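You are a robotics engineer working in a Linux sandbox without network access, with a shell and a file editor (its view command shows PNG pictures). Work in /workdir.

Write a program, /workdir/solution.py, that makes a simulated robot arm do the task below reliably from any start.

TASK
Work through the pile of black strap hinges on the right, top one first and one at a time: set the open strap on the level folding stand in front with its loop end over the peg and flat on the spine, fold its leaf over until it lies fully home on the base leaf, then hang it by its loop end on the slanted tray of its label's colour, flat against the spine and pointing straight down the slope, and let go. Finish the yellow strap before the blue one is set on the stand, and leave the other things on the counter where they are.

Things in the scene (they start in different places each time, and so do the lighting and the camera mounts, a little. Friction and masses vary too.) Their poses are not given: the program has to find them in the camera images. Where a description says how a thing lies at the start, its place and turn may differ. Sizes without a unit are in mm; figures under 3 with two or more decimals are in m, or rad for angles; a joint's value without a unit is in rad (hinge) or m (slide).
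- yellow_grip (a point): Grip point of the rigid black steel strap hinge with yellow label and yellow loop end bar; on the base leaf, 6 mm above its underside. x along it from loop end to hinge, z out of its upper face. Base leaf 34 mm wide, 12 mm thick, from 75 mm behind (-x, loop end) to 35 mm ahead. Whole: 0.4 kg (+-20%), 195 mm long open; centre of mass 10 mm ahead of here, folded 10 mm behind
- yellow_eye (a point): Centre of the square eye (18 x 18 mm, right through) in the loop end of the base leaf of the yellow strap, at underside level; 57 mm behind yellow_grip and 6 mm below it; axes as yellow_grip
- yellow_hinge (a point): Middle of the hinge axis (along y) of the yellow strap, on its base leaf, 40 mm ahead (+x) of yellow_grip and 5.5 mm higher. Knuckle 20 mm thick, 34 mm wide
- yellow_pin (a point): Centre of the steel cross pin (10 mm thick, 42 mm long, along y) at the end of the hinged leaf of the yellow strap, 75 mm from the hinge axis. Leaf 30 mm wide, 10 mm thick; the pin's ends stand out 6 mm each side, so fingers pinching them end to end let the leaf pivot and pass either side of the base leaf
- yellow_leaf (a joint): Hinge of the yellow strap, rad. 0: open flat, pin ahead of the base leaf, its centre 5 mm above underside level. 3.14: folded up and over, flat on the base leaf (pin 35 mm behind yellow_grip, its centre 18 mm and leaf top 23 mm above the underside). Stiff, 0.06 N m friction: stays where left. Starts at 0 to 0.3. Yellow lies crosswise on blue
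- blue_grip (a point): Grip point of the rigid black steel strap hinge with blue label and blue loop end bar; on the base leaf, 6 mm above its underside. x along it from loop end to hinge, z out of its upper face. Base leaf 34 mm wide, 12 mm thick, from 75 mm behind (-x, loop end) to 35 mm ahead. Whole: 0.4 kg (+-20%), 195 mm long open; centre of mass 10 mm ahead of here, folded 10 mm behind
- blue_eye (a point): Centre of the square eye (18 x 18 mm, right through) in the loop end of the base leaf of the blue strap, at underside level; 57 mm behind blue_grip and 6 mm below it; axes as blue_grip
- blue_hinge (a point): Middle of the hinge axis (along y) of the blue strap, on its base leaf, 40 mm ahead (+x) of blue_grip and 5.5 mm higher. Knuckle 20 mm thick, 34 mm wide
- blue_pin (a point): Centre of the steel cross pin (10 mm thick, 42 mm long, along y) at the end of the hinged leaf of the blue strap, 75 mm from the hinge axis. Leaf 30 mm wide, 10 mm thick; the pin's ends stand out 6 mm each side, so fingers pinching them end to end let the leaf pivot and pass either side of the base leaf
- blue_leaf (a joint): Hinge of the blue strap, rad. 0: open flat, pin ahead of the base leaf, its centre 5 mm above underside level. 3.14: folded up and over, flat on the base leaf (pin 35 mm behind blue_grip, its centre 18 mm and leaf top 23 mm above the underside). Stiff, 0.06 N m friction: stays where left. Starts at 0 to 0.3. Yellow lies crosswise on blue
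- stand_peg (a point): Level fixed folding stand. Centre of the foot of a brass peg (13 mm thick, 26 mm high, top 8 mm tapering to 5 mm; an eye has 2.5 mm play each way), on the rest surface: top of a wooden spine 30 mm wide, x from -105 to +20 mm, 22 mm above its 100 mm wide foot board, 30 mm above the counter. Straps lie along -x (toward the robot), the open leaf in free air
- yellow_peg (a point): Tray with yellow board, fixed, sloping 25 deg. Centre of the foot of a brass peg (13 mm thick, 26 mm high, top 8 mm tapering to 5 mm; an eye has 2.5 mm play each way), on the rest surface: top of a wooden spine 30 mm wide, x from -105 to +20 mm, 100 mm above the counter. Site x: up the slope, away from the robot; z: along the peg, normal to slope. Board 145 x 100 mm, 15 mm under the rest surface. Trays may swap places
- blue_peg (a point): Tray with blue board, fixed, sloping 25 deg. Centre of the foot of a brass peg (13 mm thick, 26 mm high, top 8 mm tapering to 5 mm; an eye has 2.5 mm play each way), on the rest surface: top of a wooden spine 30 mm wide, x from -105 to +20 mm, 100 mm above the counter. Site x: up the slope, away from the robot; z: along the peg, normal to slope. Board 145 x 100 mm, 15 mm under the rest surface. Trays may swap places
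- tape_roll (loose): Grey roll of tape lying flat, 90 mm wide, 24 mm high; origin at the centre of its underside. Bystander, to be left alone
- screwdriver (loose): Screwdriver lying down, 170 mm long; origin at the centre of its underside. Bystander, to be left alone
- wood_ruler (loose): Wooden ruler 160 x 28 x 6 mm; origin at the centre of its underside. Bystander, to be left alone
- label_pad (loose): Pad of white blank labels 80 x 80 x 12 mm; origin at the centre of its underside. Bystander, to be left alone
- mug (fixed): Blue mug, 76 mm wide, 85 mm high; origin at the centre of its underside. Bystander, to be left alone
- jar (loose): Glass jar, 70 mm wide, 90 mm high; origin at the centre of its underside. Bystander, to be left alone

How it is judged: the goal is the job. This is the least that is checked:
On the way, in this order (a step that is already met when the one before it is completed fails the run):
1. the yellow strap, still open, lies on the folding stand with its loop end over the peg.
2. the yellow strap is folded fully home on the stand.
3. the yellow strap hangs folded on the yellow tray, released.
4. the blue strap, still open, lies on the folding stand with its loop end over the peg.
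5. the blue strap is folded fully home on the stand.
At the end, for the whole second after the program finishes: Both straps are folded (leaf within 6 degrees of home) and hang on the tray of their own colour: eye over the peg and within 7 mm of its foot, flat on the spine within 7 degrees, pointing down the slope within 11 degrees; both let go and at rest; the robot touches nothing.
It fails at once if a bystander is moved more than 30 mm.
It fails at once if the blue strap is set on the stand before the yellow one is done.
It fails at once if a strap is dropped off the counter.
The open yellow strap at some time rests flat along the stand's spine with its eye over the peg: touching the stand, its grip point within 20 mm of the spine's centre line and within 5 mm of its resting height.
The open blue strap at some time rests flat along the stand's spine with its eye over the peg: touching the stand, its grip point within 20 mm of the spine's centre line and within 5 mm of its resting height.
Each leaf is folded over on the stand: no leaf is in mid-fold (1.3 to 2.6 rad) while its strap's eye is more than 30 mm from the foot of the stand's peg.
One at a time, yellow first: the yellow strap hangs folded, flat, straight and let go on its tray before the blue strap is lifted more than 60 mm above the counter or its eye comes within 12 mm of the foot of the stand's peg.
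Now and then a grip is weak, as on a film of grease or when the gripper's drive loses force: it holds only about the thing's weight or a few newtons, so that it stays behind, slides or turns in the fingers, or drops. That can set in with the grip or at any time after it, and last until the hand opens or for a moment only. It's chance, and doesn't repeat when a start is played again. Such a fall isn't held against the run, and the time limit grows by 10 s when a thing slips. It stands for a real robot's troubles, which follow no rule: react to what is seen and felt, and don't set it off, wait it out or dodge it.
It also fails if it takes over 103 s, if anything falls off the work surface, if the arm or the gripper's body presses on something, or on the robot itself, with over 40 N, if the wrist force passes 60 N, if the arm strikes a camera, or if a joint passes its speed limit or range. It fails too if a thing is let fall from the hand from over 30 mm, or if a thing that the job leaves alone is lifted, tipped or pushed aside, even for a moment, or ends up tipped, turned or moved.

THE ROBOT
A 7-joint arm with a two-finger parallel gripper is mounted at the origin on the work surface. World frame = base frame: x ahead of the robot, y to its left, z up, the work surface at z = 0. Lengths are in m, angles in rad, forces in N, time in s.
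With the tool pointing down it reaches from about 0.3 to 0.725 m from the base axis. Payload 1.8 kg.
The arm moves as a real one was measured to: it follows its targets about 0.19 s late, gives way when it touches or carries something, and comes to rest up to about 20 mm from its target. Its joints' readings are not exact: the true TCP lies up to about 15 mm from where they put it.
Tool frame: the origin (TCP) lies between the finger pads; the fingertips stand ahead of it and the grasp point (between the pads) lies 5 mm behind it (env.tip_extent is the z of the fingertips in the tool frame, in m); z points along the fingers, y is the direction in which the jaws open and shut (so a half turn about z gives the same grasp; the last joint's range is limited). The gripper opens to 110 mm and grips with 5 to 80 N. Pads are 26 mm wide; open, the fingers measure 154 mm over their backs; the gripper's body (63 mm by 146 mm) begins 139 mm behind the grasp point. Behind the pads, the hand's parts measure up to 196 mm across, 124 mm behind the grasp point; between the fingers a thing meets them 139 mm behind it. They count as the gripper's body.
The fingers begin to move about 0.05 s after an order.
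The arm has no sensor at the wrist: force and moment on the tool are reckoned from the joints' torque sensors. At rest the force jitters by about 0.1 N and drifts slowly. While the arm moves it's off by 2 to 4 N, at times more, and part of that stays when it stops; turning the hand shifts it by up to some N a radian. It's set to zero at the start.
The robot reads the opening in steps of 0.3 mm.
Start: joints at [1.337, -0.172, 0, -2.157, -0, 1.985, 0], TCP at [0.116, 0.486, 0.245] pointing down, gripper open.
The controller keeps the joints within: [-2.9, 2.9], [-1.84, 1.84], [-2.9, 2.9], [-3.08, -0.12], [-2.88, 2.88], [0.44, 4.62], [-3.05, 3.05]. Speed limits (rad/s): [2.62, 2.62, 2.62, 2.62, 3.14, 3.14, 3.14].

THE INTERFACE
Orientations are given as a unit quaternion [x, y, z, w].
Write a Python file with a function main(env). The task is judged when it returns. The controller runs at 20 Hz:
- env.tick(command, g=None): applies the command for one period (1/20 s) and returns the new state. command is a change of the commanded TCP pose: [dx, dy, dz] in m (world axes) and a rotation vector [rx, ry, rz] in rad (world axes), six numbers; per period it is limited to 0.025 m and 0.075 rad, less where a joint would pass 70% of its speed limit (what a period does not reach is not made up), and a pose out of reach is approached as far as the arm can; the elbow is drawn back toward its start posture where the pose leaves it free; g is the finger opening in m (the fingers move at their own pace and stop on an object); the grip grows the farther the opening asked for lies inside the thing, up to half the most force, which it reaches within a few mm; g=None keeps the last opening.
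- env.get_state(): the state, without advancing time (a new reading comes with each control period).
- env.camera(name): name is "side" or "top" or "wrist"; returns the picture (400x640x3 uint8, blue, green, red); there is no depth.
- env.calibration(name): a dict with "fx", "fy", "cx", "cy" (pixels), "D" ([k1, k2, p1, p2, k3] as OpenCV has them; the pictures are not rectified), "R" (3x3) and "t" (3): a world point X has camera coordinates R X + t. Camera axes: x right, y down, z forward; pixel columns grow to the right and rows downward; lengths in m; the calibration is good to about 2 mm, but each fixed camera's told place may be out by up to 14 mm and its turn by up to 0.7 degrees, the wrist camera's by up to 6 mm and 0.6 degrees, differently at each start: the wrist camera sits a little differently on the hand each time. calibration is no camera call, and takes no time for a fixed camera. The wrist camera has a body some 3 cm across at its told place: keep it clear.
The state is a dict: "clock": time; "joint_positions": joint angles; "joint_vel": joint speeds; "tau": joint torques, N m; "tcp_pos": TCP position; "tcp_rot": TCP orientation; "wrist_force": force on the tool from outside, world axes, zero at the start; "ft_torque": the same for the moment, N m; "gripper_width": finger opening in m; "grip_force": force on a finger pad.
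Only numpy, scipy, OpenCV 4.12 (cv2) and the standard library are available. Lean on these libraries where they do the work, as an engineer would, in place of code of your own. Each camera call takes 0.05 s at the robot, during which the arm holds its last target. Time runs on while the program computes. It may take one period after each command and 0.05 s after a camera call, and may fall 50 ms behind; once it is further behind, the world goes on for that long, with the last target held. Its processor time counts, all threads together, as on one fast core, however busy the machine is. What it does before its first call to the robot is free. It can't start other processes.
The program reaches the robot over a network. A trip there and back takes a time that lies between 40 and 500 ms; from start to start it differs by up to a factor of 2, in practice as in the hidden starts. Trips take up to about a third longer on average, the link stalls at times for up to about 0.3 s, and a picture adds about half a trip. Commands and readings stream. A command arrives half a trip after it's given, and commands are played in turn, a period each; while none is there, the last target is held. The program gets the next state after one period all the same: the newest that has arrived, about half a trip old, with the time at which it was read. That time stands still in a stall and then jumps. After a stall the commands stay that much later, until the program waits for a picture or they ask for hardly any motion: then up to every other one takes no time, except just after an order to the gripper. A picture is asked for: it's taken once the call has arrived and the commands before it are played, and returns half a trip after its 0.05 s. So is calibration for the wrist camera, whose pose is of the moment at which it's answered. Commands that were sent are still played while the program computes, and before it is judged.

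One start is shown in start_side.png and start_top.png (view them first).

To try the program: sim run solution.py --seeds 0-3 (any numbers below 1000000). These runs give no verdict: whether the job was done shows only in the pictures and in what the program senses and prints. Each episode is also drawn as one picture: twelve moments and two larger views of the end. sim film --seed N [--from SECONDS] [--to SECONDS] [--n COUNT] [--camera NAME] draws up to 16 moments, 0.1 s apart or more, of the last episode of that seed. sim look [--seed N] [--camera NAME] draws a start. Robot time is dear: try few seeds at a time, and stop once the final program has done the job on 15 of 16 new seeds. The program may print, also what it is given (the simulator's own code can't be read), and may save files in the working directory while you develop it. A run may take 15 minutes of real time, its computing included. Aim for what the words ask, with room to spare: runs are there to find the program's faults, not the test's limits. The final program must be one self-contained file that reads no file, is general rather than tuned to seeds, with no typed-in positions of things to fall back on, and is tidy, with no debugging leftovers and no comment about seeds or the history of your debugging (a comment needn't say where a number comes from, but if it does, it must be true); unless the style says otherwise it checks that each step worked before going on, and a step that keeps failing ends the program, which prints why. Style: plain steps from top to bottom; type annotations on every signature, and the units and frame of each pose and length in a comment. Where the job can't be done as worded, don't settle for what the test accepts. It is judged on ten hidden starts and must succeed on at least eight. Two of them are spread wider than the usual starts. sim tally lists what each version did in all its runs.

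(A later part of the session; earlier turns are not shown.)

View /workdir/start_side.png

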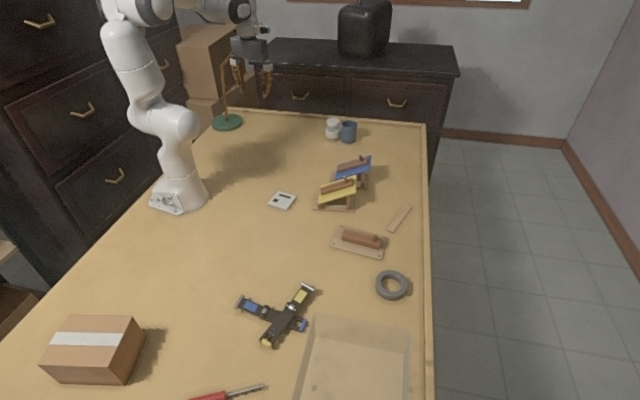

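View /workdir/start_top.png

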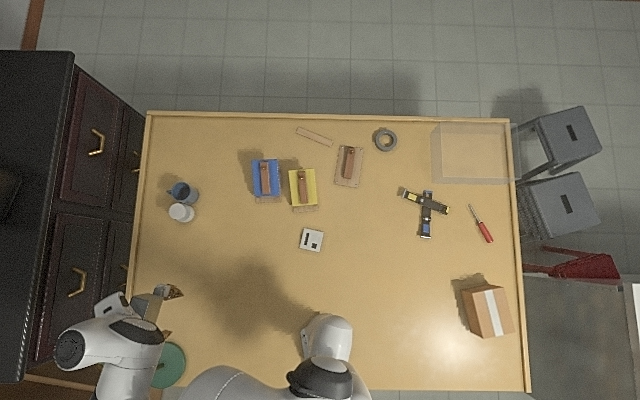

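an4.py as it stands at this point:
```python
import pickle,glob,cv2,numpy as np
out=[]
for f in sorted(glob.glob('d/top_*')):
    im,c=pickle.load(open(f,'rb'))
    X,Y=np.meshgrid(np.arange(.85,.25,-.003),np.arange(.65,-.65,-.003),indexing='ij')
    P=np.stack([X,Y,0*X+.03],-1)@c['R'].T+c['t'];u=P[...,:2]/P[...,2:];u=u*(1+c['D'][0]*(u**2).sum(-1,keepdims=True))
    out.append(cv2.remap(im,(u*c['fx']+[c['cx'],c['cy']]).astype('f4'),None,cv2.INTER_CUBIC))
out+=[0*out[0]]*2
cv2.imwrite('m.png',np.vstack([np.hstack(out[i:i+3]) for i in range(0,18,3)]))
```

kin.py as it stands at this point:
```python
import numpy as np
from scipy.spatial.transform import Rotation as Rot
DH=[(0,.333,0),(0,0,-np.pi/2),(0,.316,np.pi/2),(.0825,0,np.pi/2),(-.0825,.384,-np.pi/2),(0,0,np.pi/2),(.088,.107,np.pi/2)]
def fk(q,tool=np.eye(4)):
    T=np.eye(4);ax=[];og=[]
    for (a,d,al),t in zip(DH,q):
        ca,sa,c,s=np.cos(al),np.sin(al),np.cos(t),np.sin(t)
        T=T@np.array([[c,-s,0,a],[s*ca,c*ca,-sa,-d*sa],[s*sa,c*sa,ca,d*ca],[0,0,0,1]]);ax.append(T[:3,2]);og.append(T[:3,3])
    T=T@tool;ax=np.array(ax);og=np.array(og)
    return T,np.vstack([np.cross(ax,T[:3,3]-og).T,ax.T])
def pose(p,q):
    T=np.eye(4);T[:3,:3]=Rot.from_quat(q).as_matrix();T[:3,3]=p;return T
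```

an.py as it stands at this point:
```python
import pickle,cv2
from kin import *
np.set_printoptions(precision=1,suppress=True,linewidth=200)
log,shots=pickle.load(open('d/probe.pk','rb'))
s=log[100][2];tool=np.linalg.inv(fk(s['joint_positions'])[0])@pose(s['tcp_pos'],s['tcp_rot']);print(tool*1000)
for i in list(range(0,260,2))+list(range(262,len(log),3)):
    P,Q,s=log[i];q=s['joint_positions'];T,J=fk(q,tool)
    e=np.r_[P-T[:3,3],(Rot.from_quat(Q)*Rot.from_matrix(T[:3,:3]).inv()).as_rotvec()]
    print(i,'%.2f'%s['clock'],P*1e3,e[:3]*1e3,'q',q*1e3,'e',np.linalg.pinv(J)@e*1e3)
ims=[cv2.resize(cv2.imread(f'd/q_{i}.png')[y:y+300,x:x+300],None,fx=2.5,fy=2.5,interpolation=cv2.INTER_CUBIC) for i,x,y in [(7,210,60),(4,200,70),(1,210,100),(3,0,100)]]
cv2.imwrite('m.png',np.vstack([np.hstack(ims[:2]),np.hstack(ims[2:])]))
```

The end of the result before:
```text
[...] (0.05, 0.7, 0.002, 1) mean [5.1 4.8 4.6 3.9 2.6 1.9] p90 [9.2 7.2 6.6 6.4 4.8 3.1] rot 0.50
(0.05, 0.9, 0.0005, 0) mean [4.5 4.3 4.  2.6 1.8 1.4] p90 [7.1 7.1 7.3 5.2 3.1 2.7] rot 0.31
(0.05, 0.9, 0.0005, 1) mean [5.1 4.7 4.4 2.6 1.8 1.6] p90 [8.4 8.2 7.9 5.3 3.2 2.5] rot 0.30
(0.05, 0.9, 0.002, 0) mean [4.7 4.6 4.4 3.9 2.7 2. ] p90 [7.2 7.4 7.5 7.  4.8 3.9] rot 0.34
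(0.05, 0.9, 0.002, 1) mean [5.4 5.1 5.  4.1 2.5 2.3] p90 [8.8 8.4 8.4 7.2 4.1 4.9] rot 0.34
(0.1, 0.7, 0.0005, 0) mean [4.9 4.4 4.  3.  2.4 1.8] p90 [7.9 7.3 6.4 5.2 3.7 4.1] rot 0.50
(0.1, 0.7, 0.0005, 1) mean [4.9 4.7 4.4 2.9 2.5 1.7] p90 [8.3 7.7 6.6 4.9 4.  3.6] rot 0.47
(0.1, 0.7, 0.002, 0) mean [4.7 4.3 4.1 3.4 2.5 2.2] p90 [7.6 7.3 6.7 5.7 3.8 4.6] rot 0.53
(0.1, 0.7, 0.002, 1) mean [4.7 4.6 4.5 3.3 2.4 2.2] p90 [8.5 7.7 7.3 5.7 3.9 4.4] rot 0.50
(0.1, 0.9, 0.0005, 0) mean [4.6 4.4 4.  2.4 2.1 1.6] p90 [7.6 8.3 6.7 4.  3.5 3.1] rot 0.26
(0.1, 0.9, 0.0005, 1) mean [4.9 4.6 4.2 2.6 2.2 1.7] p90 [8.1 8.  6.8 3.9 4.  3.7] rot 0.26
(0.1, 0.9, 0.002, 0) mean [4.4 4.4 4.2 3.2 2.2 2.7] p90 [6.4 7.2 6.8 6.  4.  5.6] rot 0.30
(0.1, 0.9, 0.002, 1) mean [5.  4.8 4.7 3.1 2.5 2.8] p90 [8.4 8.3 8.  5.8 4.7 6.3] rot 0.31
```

```bash
cd /workdir; rm d/top_*; (cat kin.py; tail -n +2 ctl.py; cat <<'E'
import pickle
def main(env):
    np.set_printoptions(precision=1,suppress=True)
    k=env.calibration('wrist');a=Arm(env);a.fs=.85;a.sig=.0005;c=env.calibration('top');top=env.camera('top');shots=[]
    for T,g in [(down([.48,.25,.24]),.11),(down([.5,-.08,.17]),.11),(down([.5,-.28,.15],-.6),.07),(down([.51,-.275,.11],-.6),.07)]:
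        a.move(T,g);e=a.hold(20);print(np.linalg.norm(e[[5,7,9,13,16,19],:3],axis=1)*1e3,e[-1,:3]*1e3,np.degrees(e[-1,3:]))
        shots.append((env.camera('wrist'),env.get_state()))
    pickle.dump((top,c,k,shots,a.log),open('d/s_%.5f.pk'%c['t'][2],'wb'))
E
) > probe4.py; sim run probe4.py --seeds 1-10 | grep -v -e peaks -e printed -e drawn
cat > an4.py <<'E'
import pickle,glob,cv2,numpy as np
out=[]
for f in sorted(glob.glob('d/s_*')):
    top,c,k,shots,log=pickle.load(open(f,'rb'))
    out.append(np.hstack([s[0] for s in shots[:3]]))
cv2.imwrite('m.png',cv2.resize(np.vstack(out),None,fx=.6,fy=.6,interpolation=cv2.INTER_AREA))
E
python3 an4.py
```

View /workdir/m.png

```text
seed 1: ran (10.88 s)
    [3.4 4.3 3.7 2.2 1.6 0.9] [ 0.5  0.7 -0. ] [-0.2 -0.1 -0.1]
    [5.8 5.5 3.5 2.5 2.3 1.9] [-1.4  1.   0.7] [ 0.1  0.2 -0.3]
    [4.4 4.4 1.6 2.  2.2 2.1] [0.7 1.9 0.4] [ 0.1 -0.2  0.2]
    [2.5 5.2 5.7 5.1 2.4 1.2] [0.9 0.1 0.9] [ 0.1 -0.3 -0.1]
seed 2: ran (11.17 s)
    [3.4 4.4 3.7 2.3 1.7 1. ] [ 0.6  0.7 -0.1] [-0.2 -0.1 -0.1]
    [5.6 6.  3.9 2.5 2.3 1.9] [-1.5  1.   0.7] [ 0.1  0.2 -0.3]
    [4.2 4.7 2.5 1.8 2.2 2.2] [0.9 2.  0.5] [ 0.1 -0.2  0.2]
    [2.5 5.1 6.  5.9 3.  0.9] [0.9 0.2 0.2] [ 0.1 -0.2 -0.1]
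seed 3: ran (11.21 s)
    [3.4 4.4 4.1 2.6 1.9 1.1] [ 0.8  0.8 -0.3] [-0.2 -0.1 -0.1]
    [4.8 5.7 4.4 2.6 2.4 1.9] [-1.5  0.9  0.6] [ 0.1  0.2 -0.3]
    [3.6 4.7 2.3 1.8 2.3 2.3] [1.  2.  0.6] [ 0.1 -0.2  0.2]
    [3.3 4.5 5.8 5.7 3.6 0.8] [ 0.6  0.2 -0.4] [ 0.1 -0.2 -0.1]
seed 4: ran (11.19 s)
    [3.5 4.6 4.3 2.5 1.9 1.2] [ 0.8  0.8 -0.4] [-0.3 -0.1 -0.1]
    [28.5  5.   8.   4.2  2.4  2. ] [-1.9 -0.4  0.2] [ 0.1  0.3 -0.4]
    [3.  3.7 1.7 2.2 2.6 2.5] [1.1 2.3 0.4] [ 0.2 -0.2  0.2]
    [2.6 5.  5.9 5.6 3.2 0.7] [ 0.7  0.1 -0. ] [ 0.1 -0.2 -0.1]
seed 5: ran (11.32 s)
    [3.  3.6 3.4 2.3 1.8 1.1] [ 0.8  0.5 -0.4] [-0.2 -0.1 -0. ]
    [5.4 6.1 4.2 2.5 2.2 1.8] [-1.4  0.9  0.6] [ 0.1  0.2 -0.3]
    [3.9 4.3 1.6 2.  2.3 2.1] [0.8 1.9 0.4] [ 0.1 -0.2  0.2]
    [2.6 5.7 5.9 5.7 2.1 1. ] [0.8 0.1 0.6] [ 0.1 -0.3 -0.1]
seed 6: ran (10.92 s)
    [10.8  3.5  3.9  3.3  2.5  1.9] [ 1.8  0.1 -0.6] [-0.3 -0.2  0.1]
    [5.6 4.8 2.8 2.3 2.  1.3] [-1.   0.8  0.2] [ 0.1  0.2 -0.4]
    [4.6 3.8 1.3 2.1 2.3 1.8] [0.8 1.6 0. ] [ 0.2 -0.2  0.1]
    [3.1 5.5 5.4 3.9 0.8 2.1] [ 1.4 -0.1  1.7] [ 0.  -0.3 -0. ]
seed 7: ran (10.99 s)
    [4.5 4.8 5.1 2.8 2.1 1.5] [ 1.2  0.8 -0.6] [-0.3 -0.2  0. ]
    [5.5 5.4 3.6 2.6 2.3 1.8] [-1.3  1.   0.7] [ 0.1  0.2 -0.3]
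    [4.5 4.2 1.7 1.9 2.2 2. ] [0.8 1.8 0.2] [ 0.2 -0.2  0.1]
    [2.6 5.6 5.9 5.3 1.9 1.4] [0.9 0.2 1. ] [ 0.1 -0.3 -0. ]
seed 8: ran (11.31 s)
    [3.5 3.5 3.5 2.6 2.5 2. ] [ 1.9 -0.2 -0.8] [-0.3 -0.2  0.2]
    [4.5 5.4 3.6 2.  1.8 1.4] [-1.   0.9  0.2] [ 0.1  0.2 -0.4]
    [3.9 4.4 2.3 1.8 2.3 2.2] [1.  1.9 0.5] [ 0.1 -0.2  0.2]
    [3.8 4.9 6.1 6.  3.8 0.8] [ 0.7  0.2 -0.4] [ 0.1 -0.2 -0.1]
seed 9: ran (10.94 s)
    [3.7 4.4 3.7 2.3 1.6 1. ] [ 0.6  0.7 -0.1] [-0.2 -0.1 -0.1]
    [5.8 5.6 4.1 2.5 2.2 1.8] [-1.4  1.   0.7] [ 0.1  0.2 -0.3]
    [4.2 3.6 1.3 2.  2.2 2.1] [0.7 1.9 0.3] [ 0.2 -0.2  0.2]
    [2.6 5.5 5.7 5.1 2.1 1.3] [0.9 0.1 0.9] [ 0.1 -0.3 -0.1]
seed 10: ran (10.97 s)
    [3.8 3.9 4.  2.5 1.9 1.4] [ 1.   0.7 -0.5] [-0.3 -0.2  0. ]
    [5.8 4.7 3.5 3.5 2.6 2.3] [-2.   0.8  0.7] [ 0.1  0.3 -0.4]
    [4.2 3.1 0.7 2.6 2.6 2. ] [ 0.9  1.8 -0.2] [ 0.2 -0.2  0.2]
    [3.4 5.5 5.3 3.5 0.5 2.2] [ 1.5 -0.1  1.7] [ 0.  -0.3 -0. ]
10 run
```

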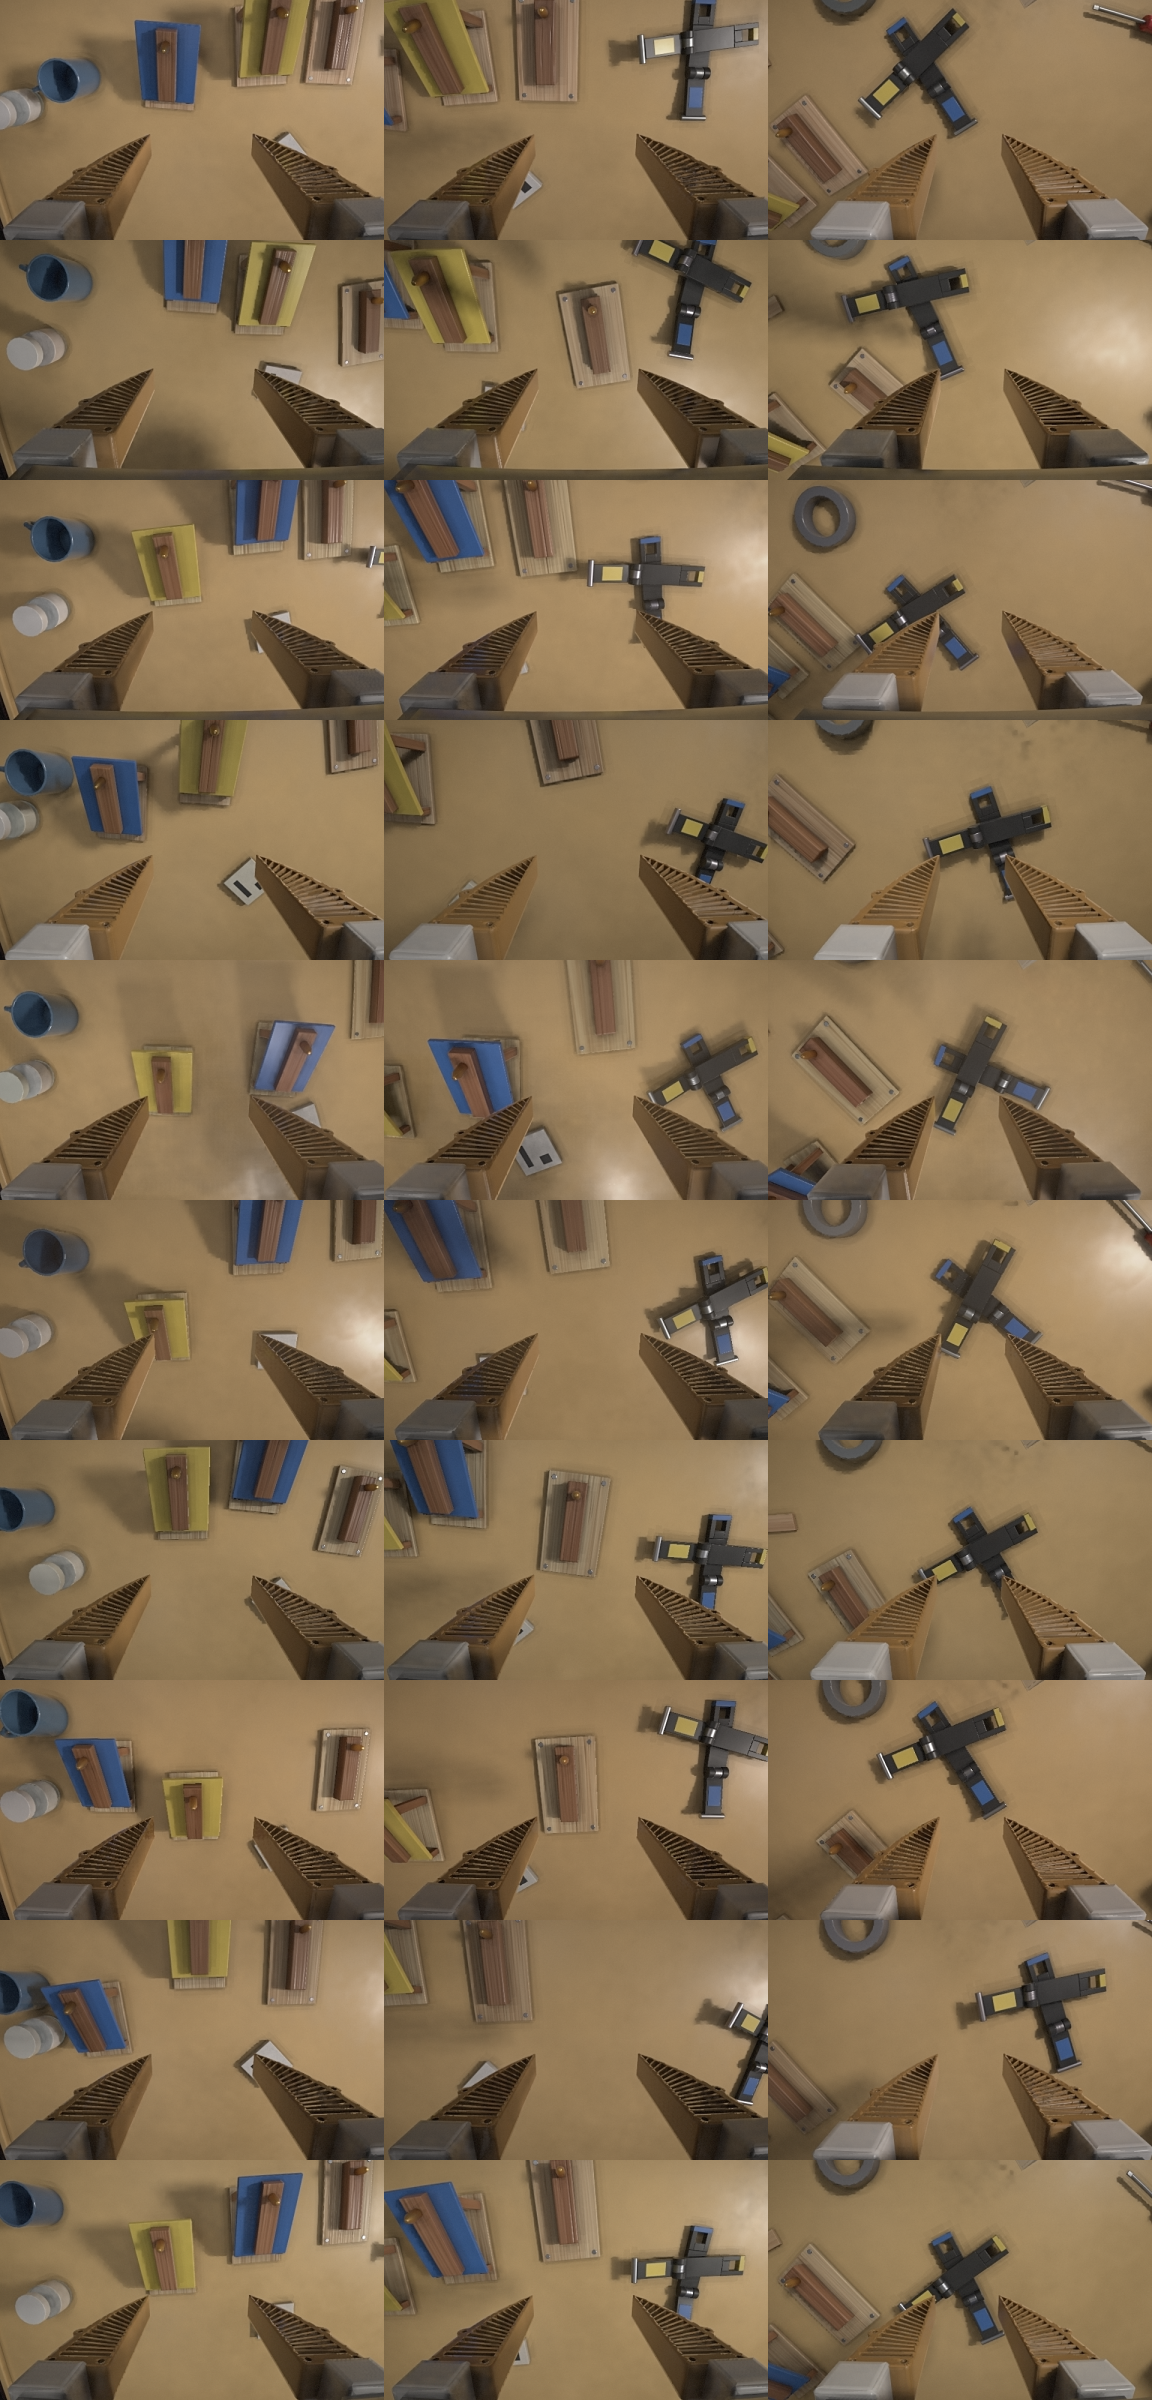

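```bash
cd /workdir; cat > an5.py <<'E'
import pickle,glob,cv2,numpy as np
D=[pickle.load(open(f,'rb')) for f in sorted(glob.glob('d/s_*'))]
def feats(im):
    f=cv2.GaussianBlur(im.astype('f4'),(0,0),.7);b,g,r=cv2.split(f);L=np.log(f+10)
    F=[255-2.5*(f.max(2)-f.min(2)),(L[...,2]-L[...,1])*600,(L[...,1]-L[...,0])*300]
    return [im]+[cv2.cvtColor(np.clip(x,0,255).astype('u1'),8) for x in F]
rows=[np.hstack(feats(D[i][3][j][0][y:y+220,x:x+220])) for i,j,x,y in [(4,3,220,20),(0,3,130,0),(4,1,260,0),(5,1,180,0),(4,0,200,80),(4,0,380,50),(7,1,200,60)]]
cv2.imwrite('m.png',cv2.resize(np.vstack(rows),None,fx=1.5,fy=1.5,interpolation=cv2.INTER_CUBIC))
cv2.imwrite('m2.png',np.vstack([np.hstack([cv2.resize(D[i][3][3][0][0:220,150:480],None,fx=2.5,fy=2.5,interpolation=cv2.INTER_CUBIC) for i in r]) for r in [(2,3),(4,5),(6,9)]]))
E
python3 an5.py
```

View /workdir/m.png

View /workdir/m2.png

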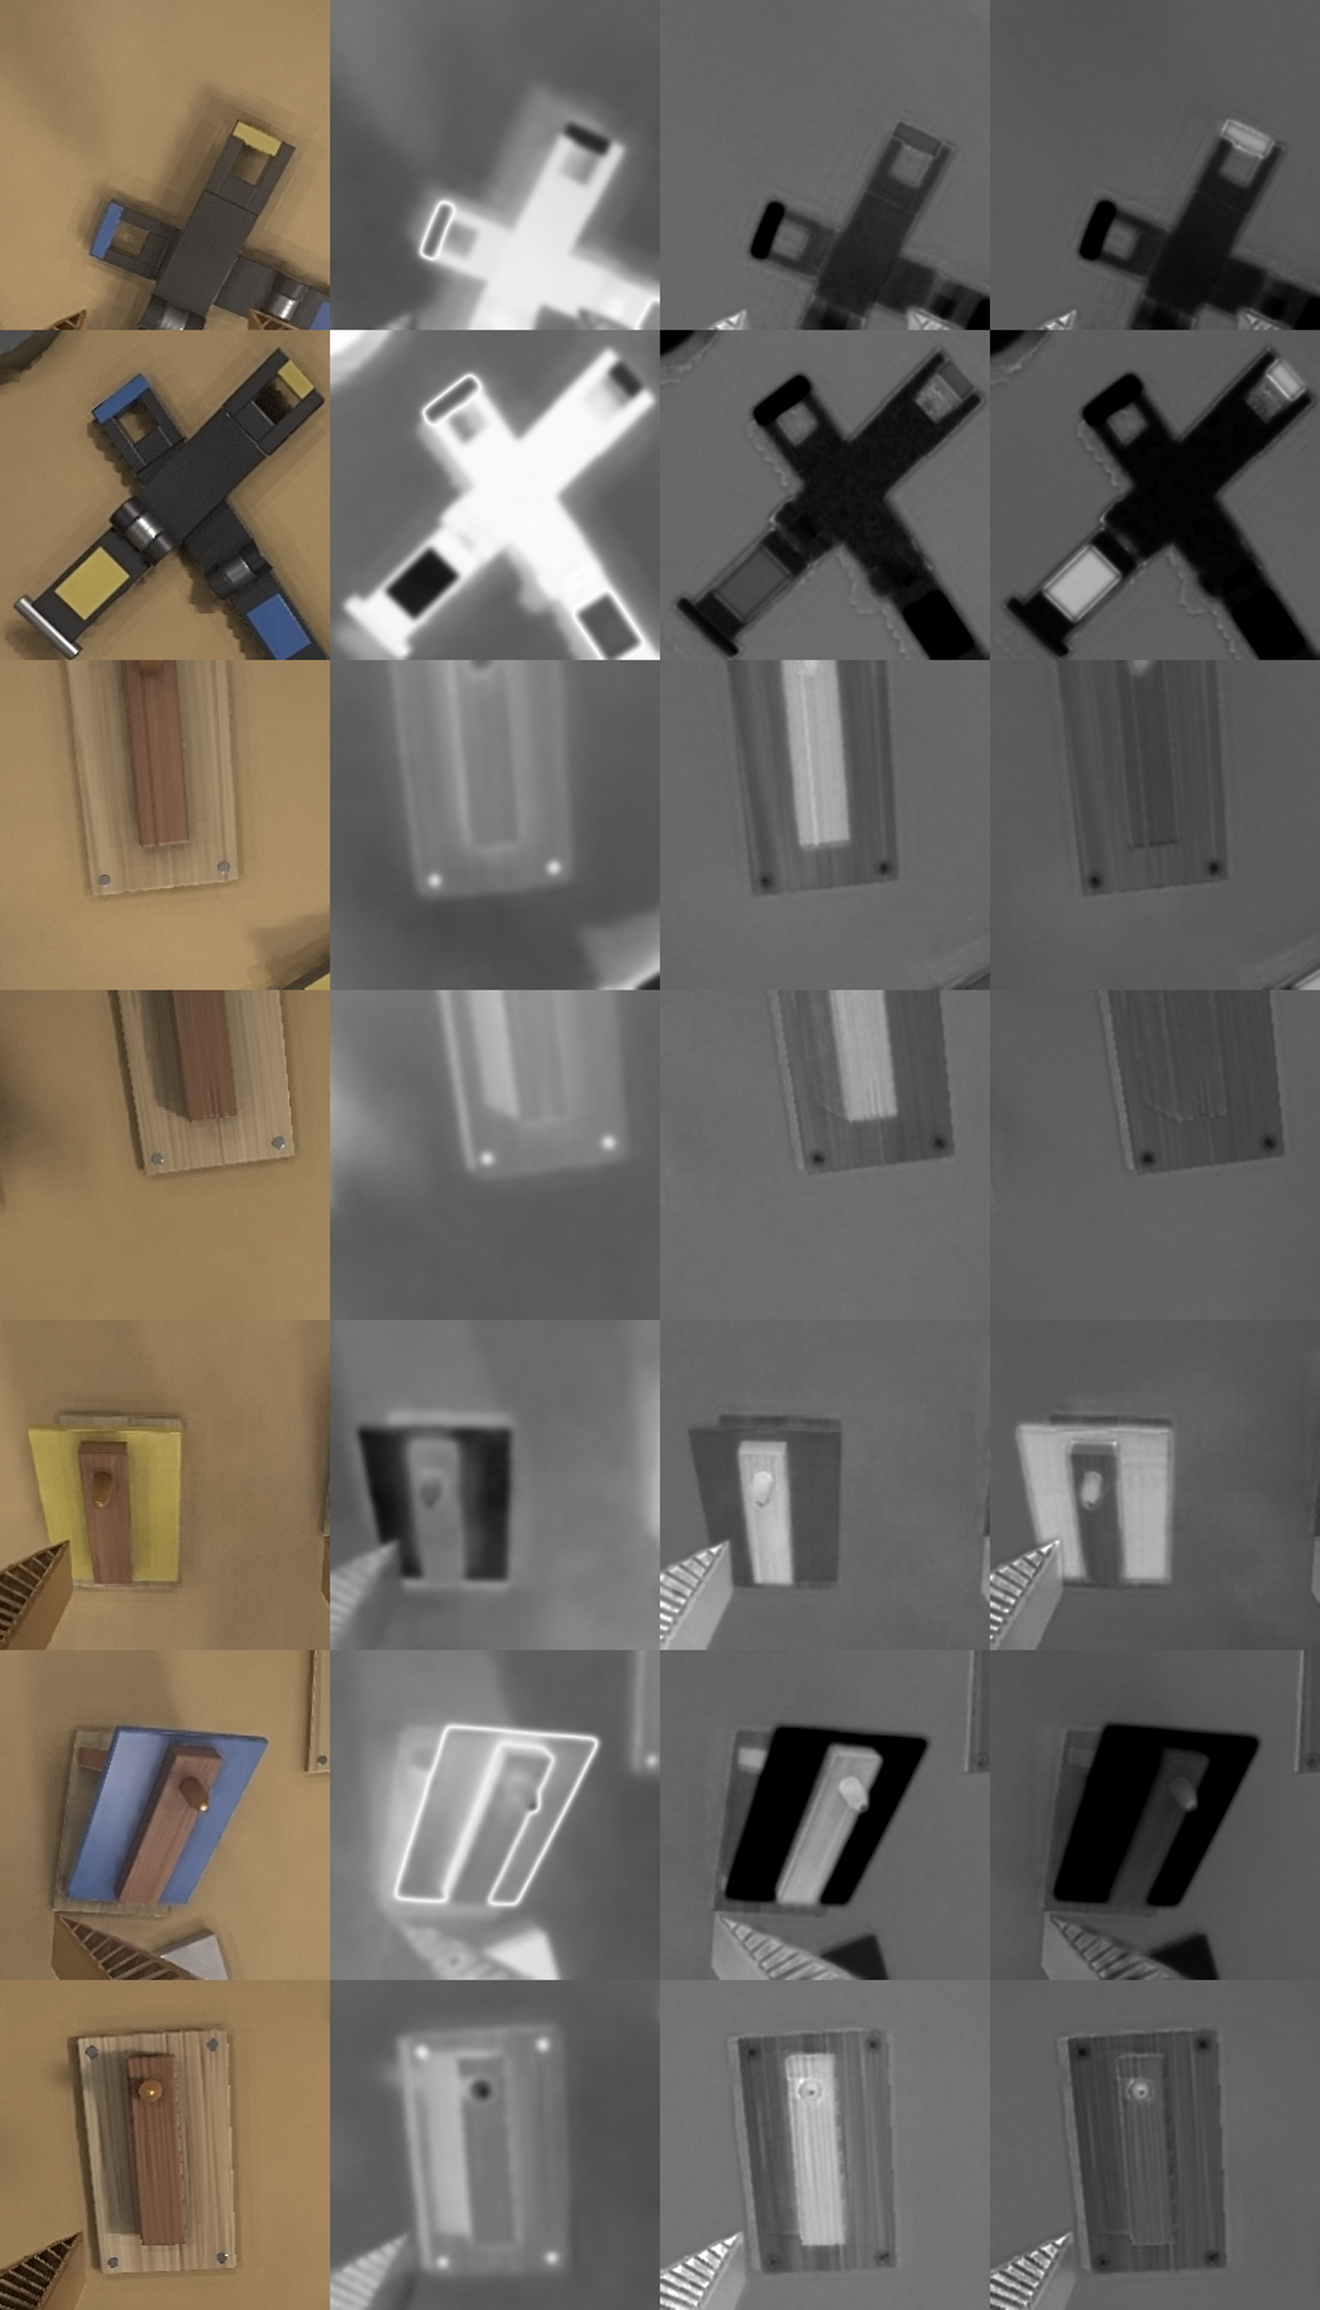

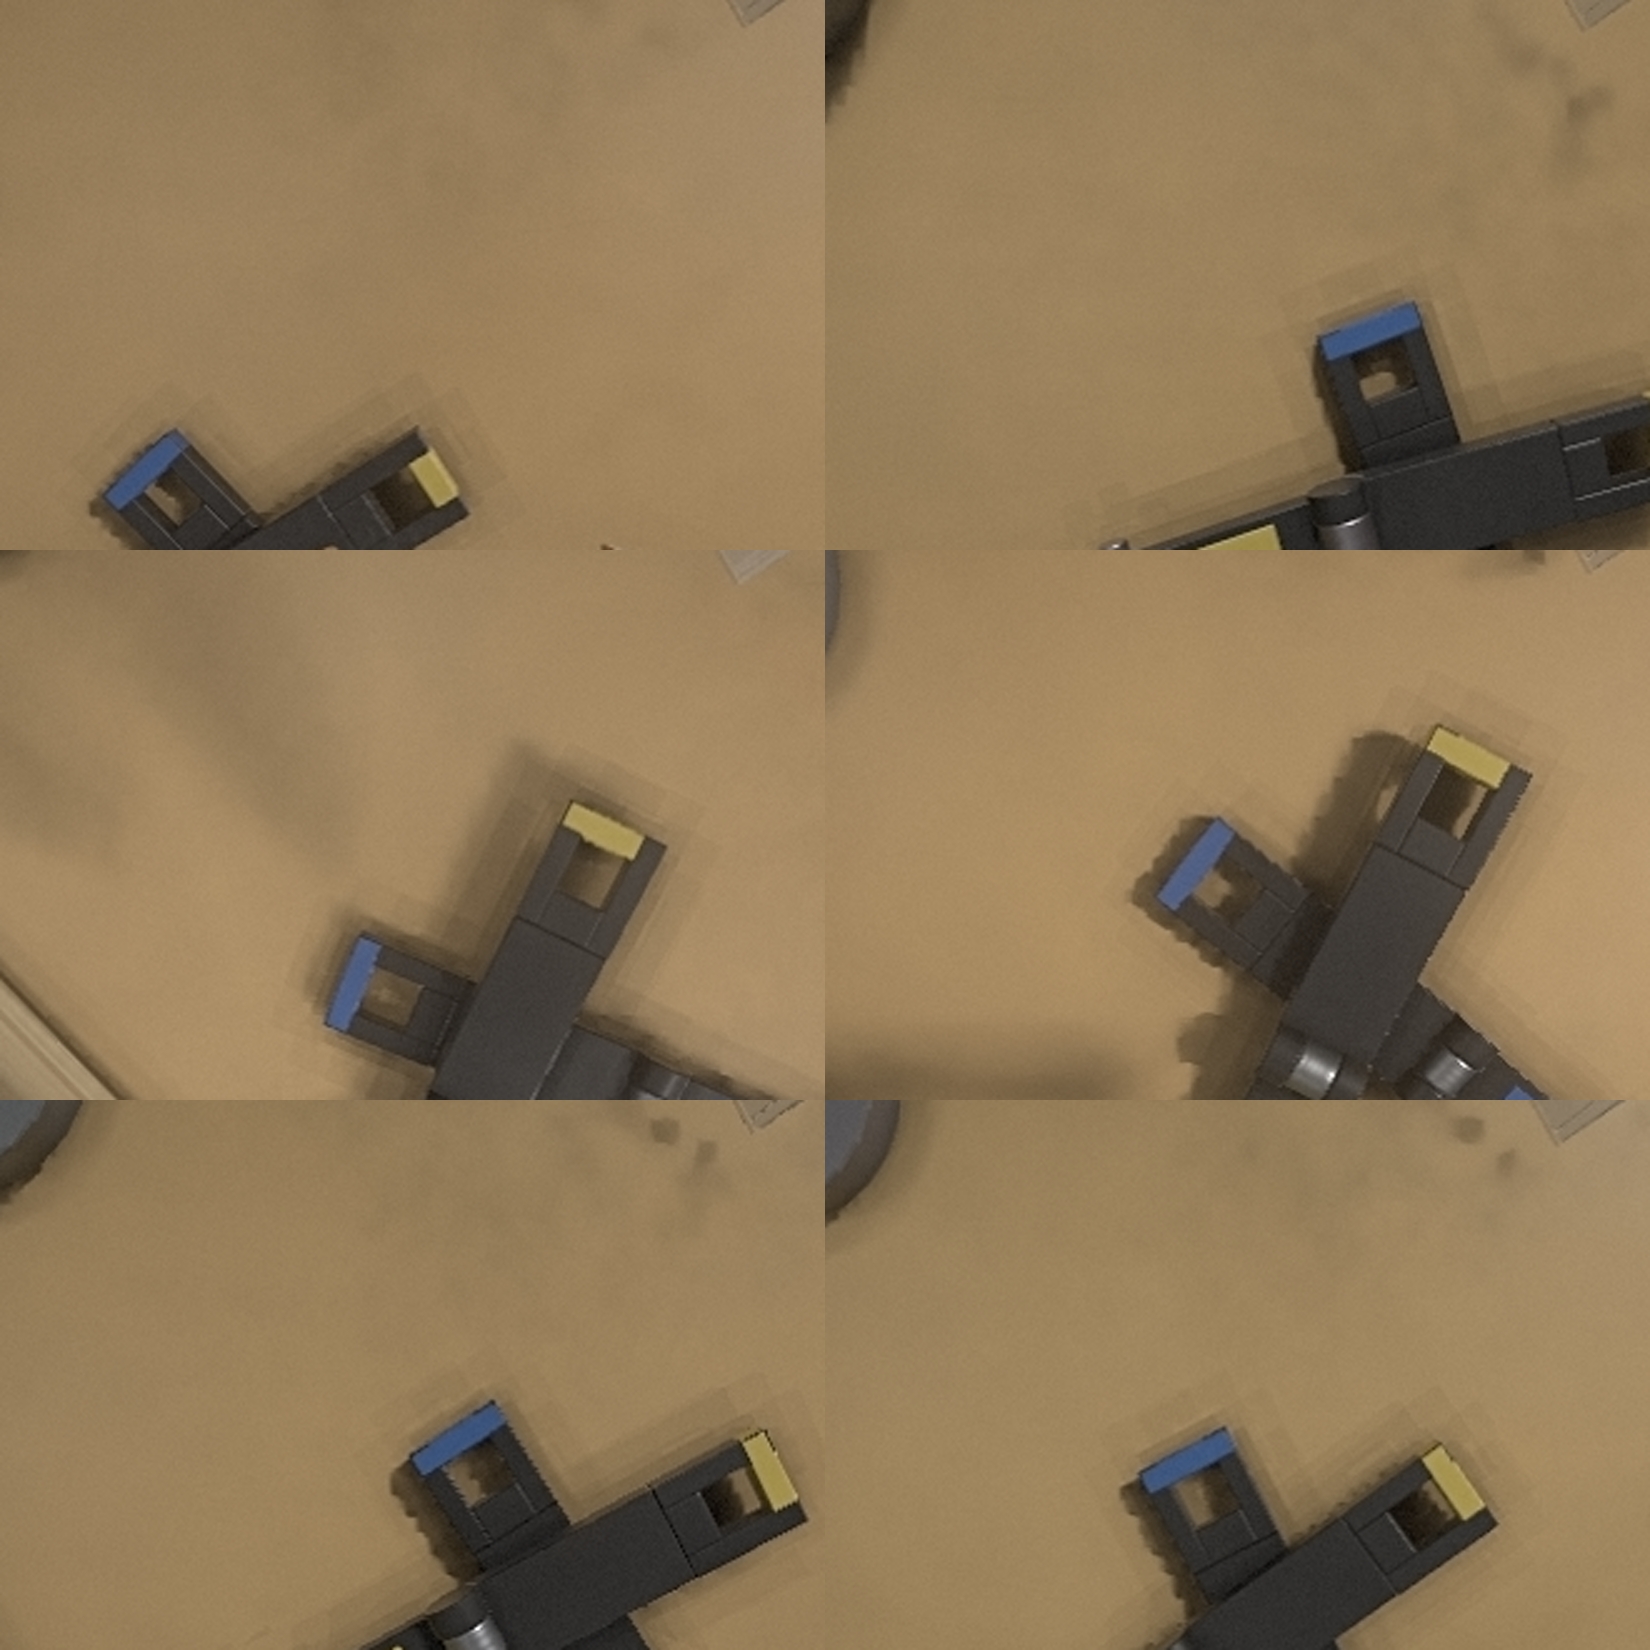

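```bash
cd /workdir; cat > an6.py <<'E'
import pickle,glob,cv2,numpy as np
from kin import *
np.set_printoptions(precision=1,suppress=True)
log,shots=pickle.load(open('d/probe.pk','rb'))
im,k,s=shots[0];C=np.eye(4);C[:3,:3]=k['R'];C[:3,3]=k['t'];C=C@pose(s['tcp_pos'],s['tcp_rot'])
K=np.array([[k['fx'],0,k['cx']],[0,k['fy'],k['cy']],[0,0,1]])
out=[]
for i in (0,4,6):
    a=cv2.resize(shots[i][0][200:400,0:640],None,fx=3,fy=3,interpolation=cv2.INTER_CUBIC)
    for x in range(0,640,20): cv2.line(a,(x*3+1,0),(x*3+1,8),(255,255,255));cv2.putText(a,str(x),(x*3-10,20),0,.4,(255,255,255))
    out.append(a);print(shots[i][2]['gripper_width'])
cv2.imwrite('m.png',np.vstack(out))
E
python3 an6.py
```

View /workdir/m.png

```text
0.11056500000000001
0.06006
0.000546
```

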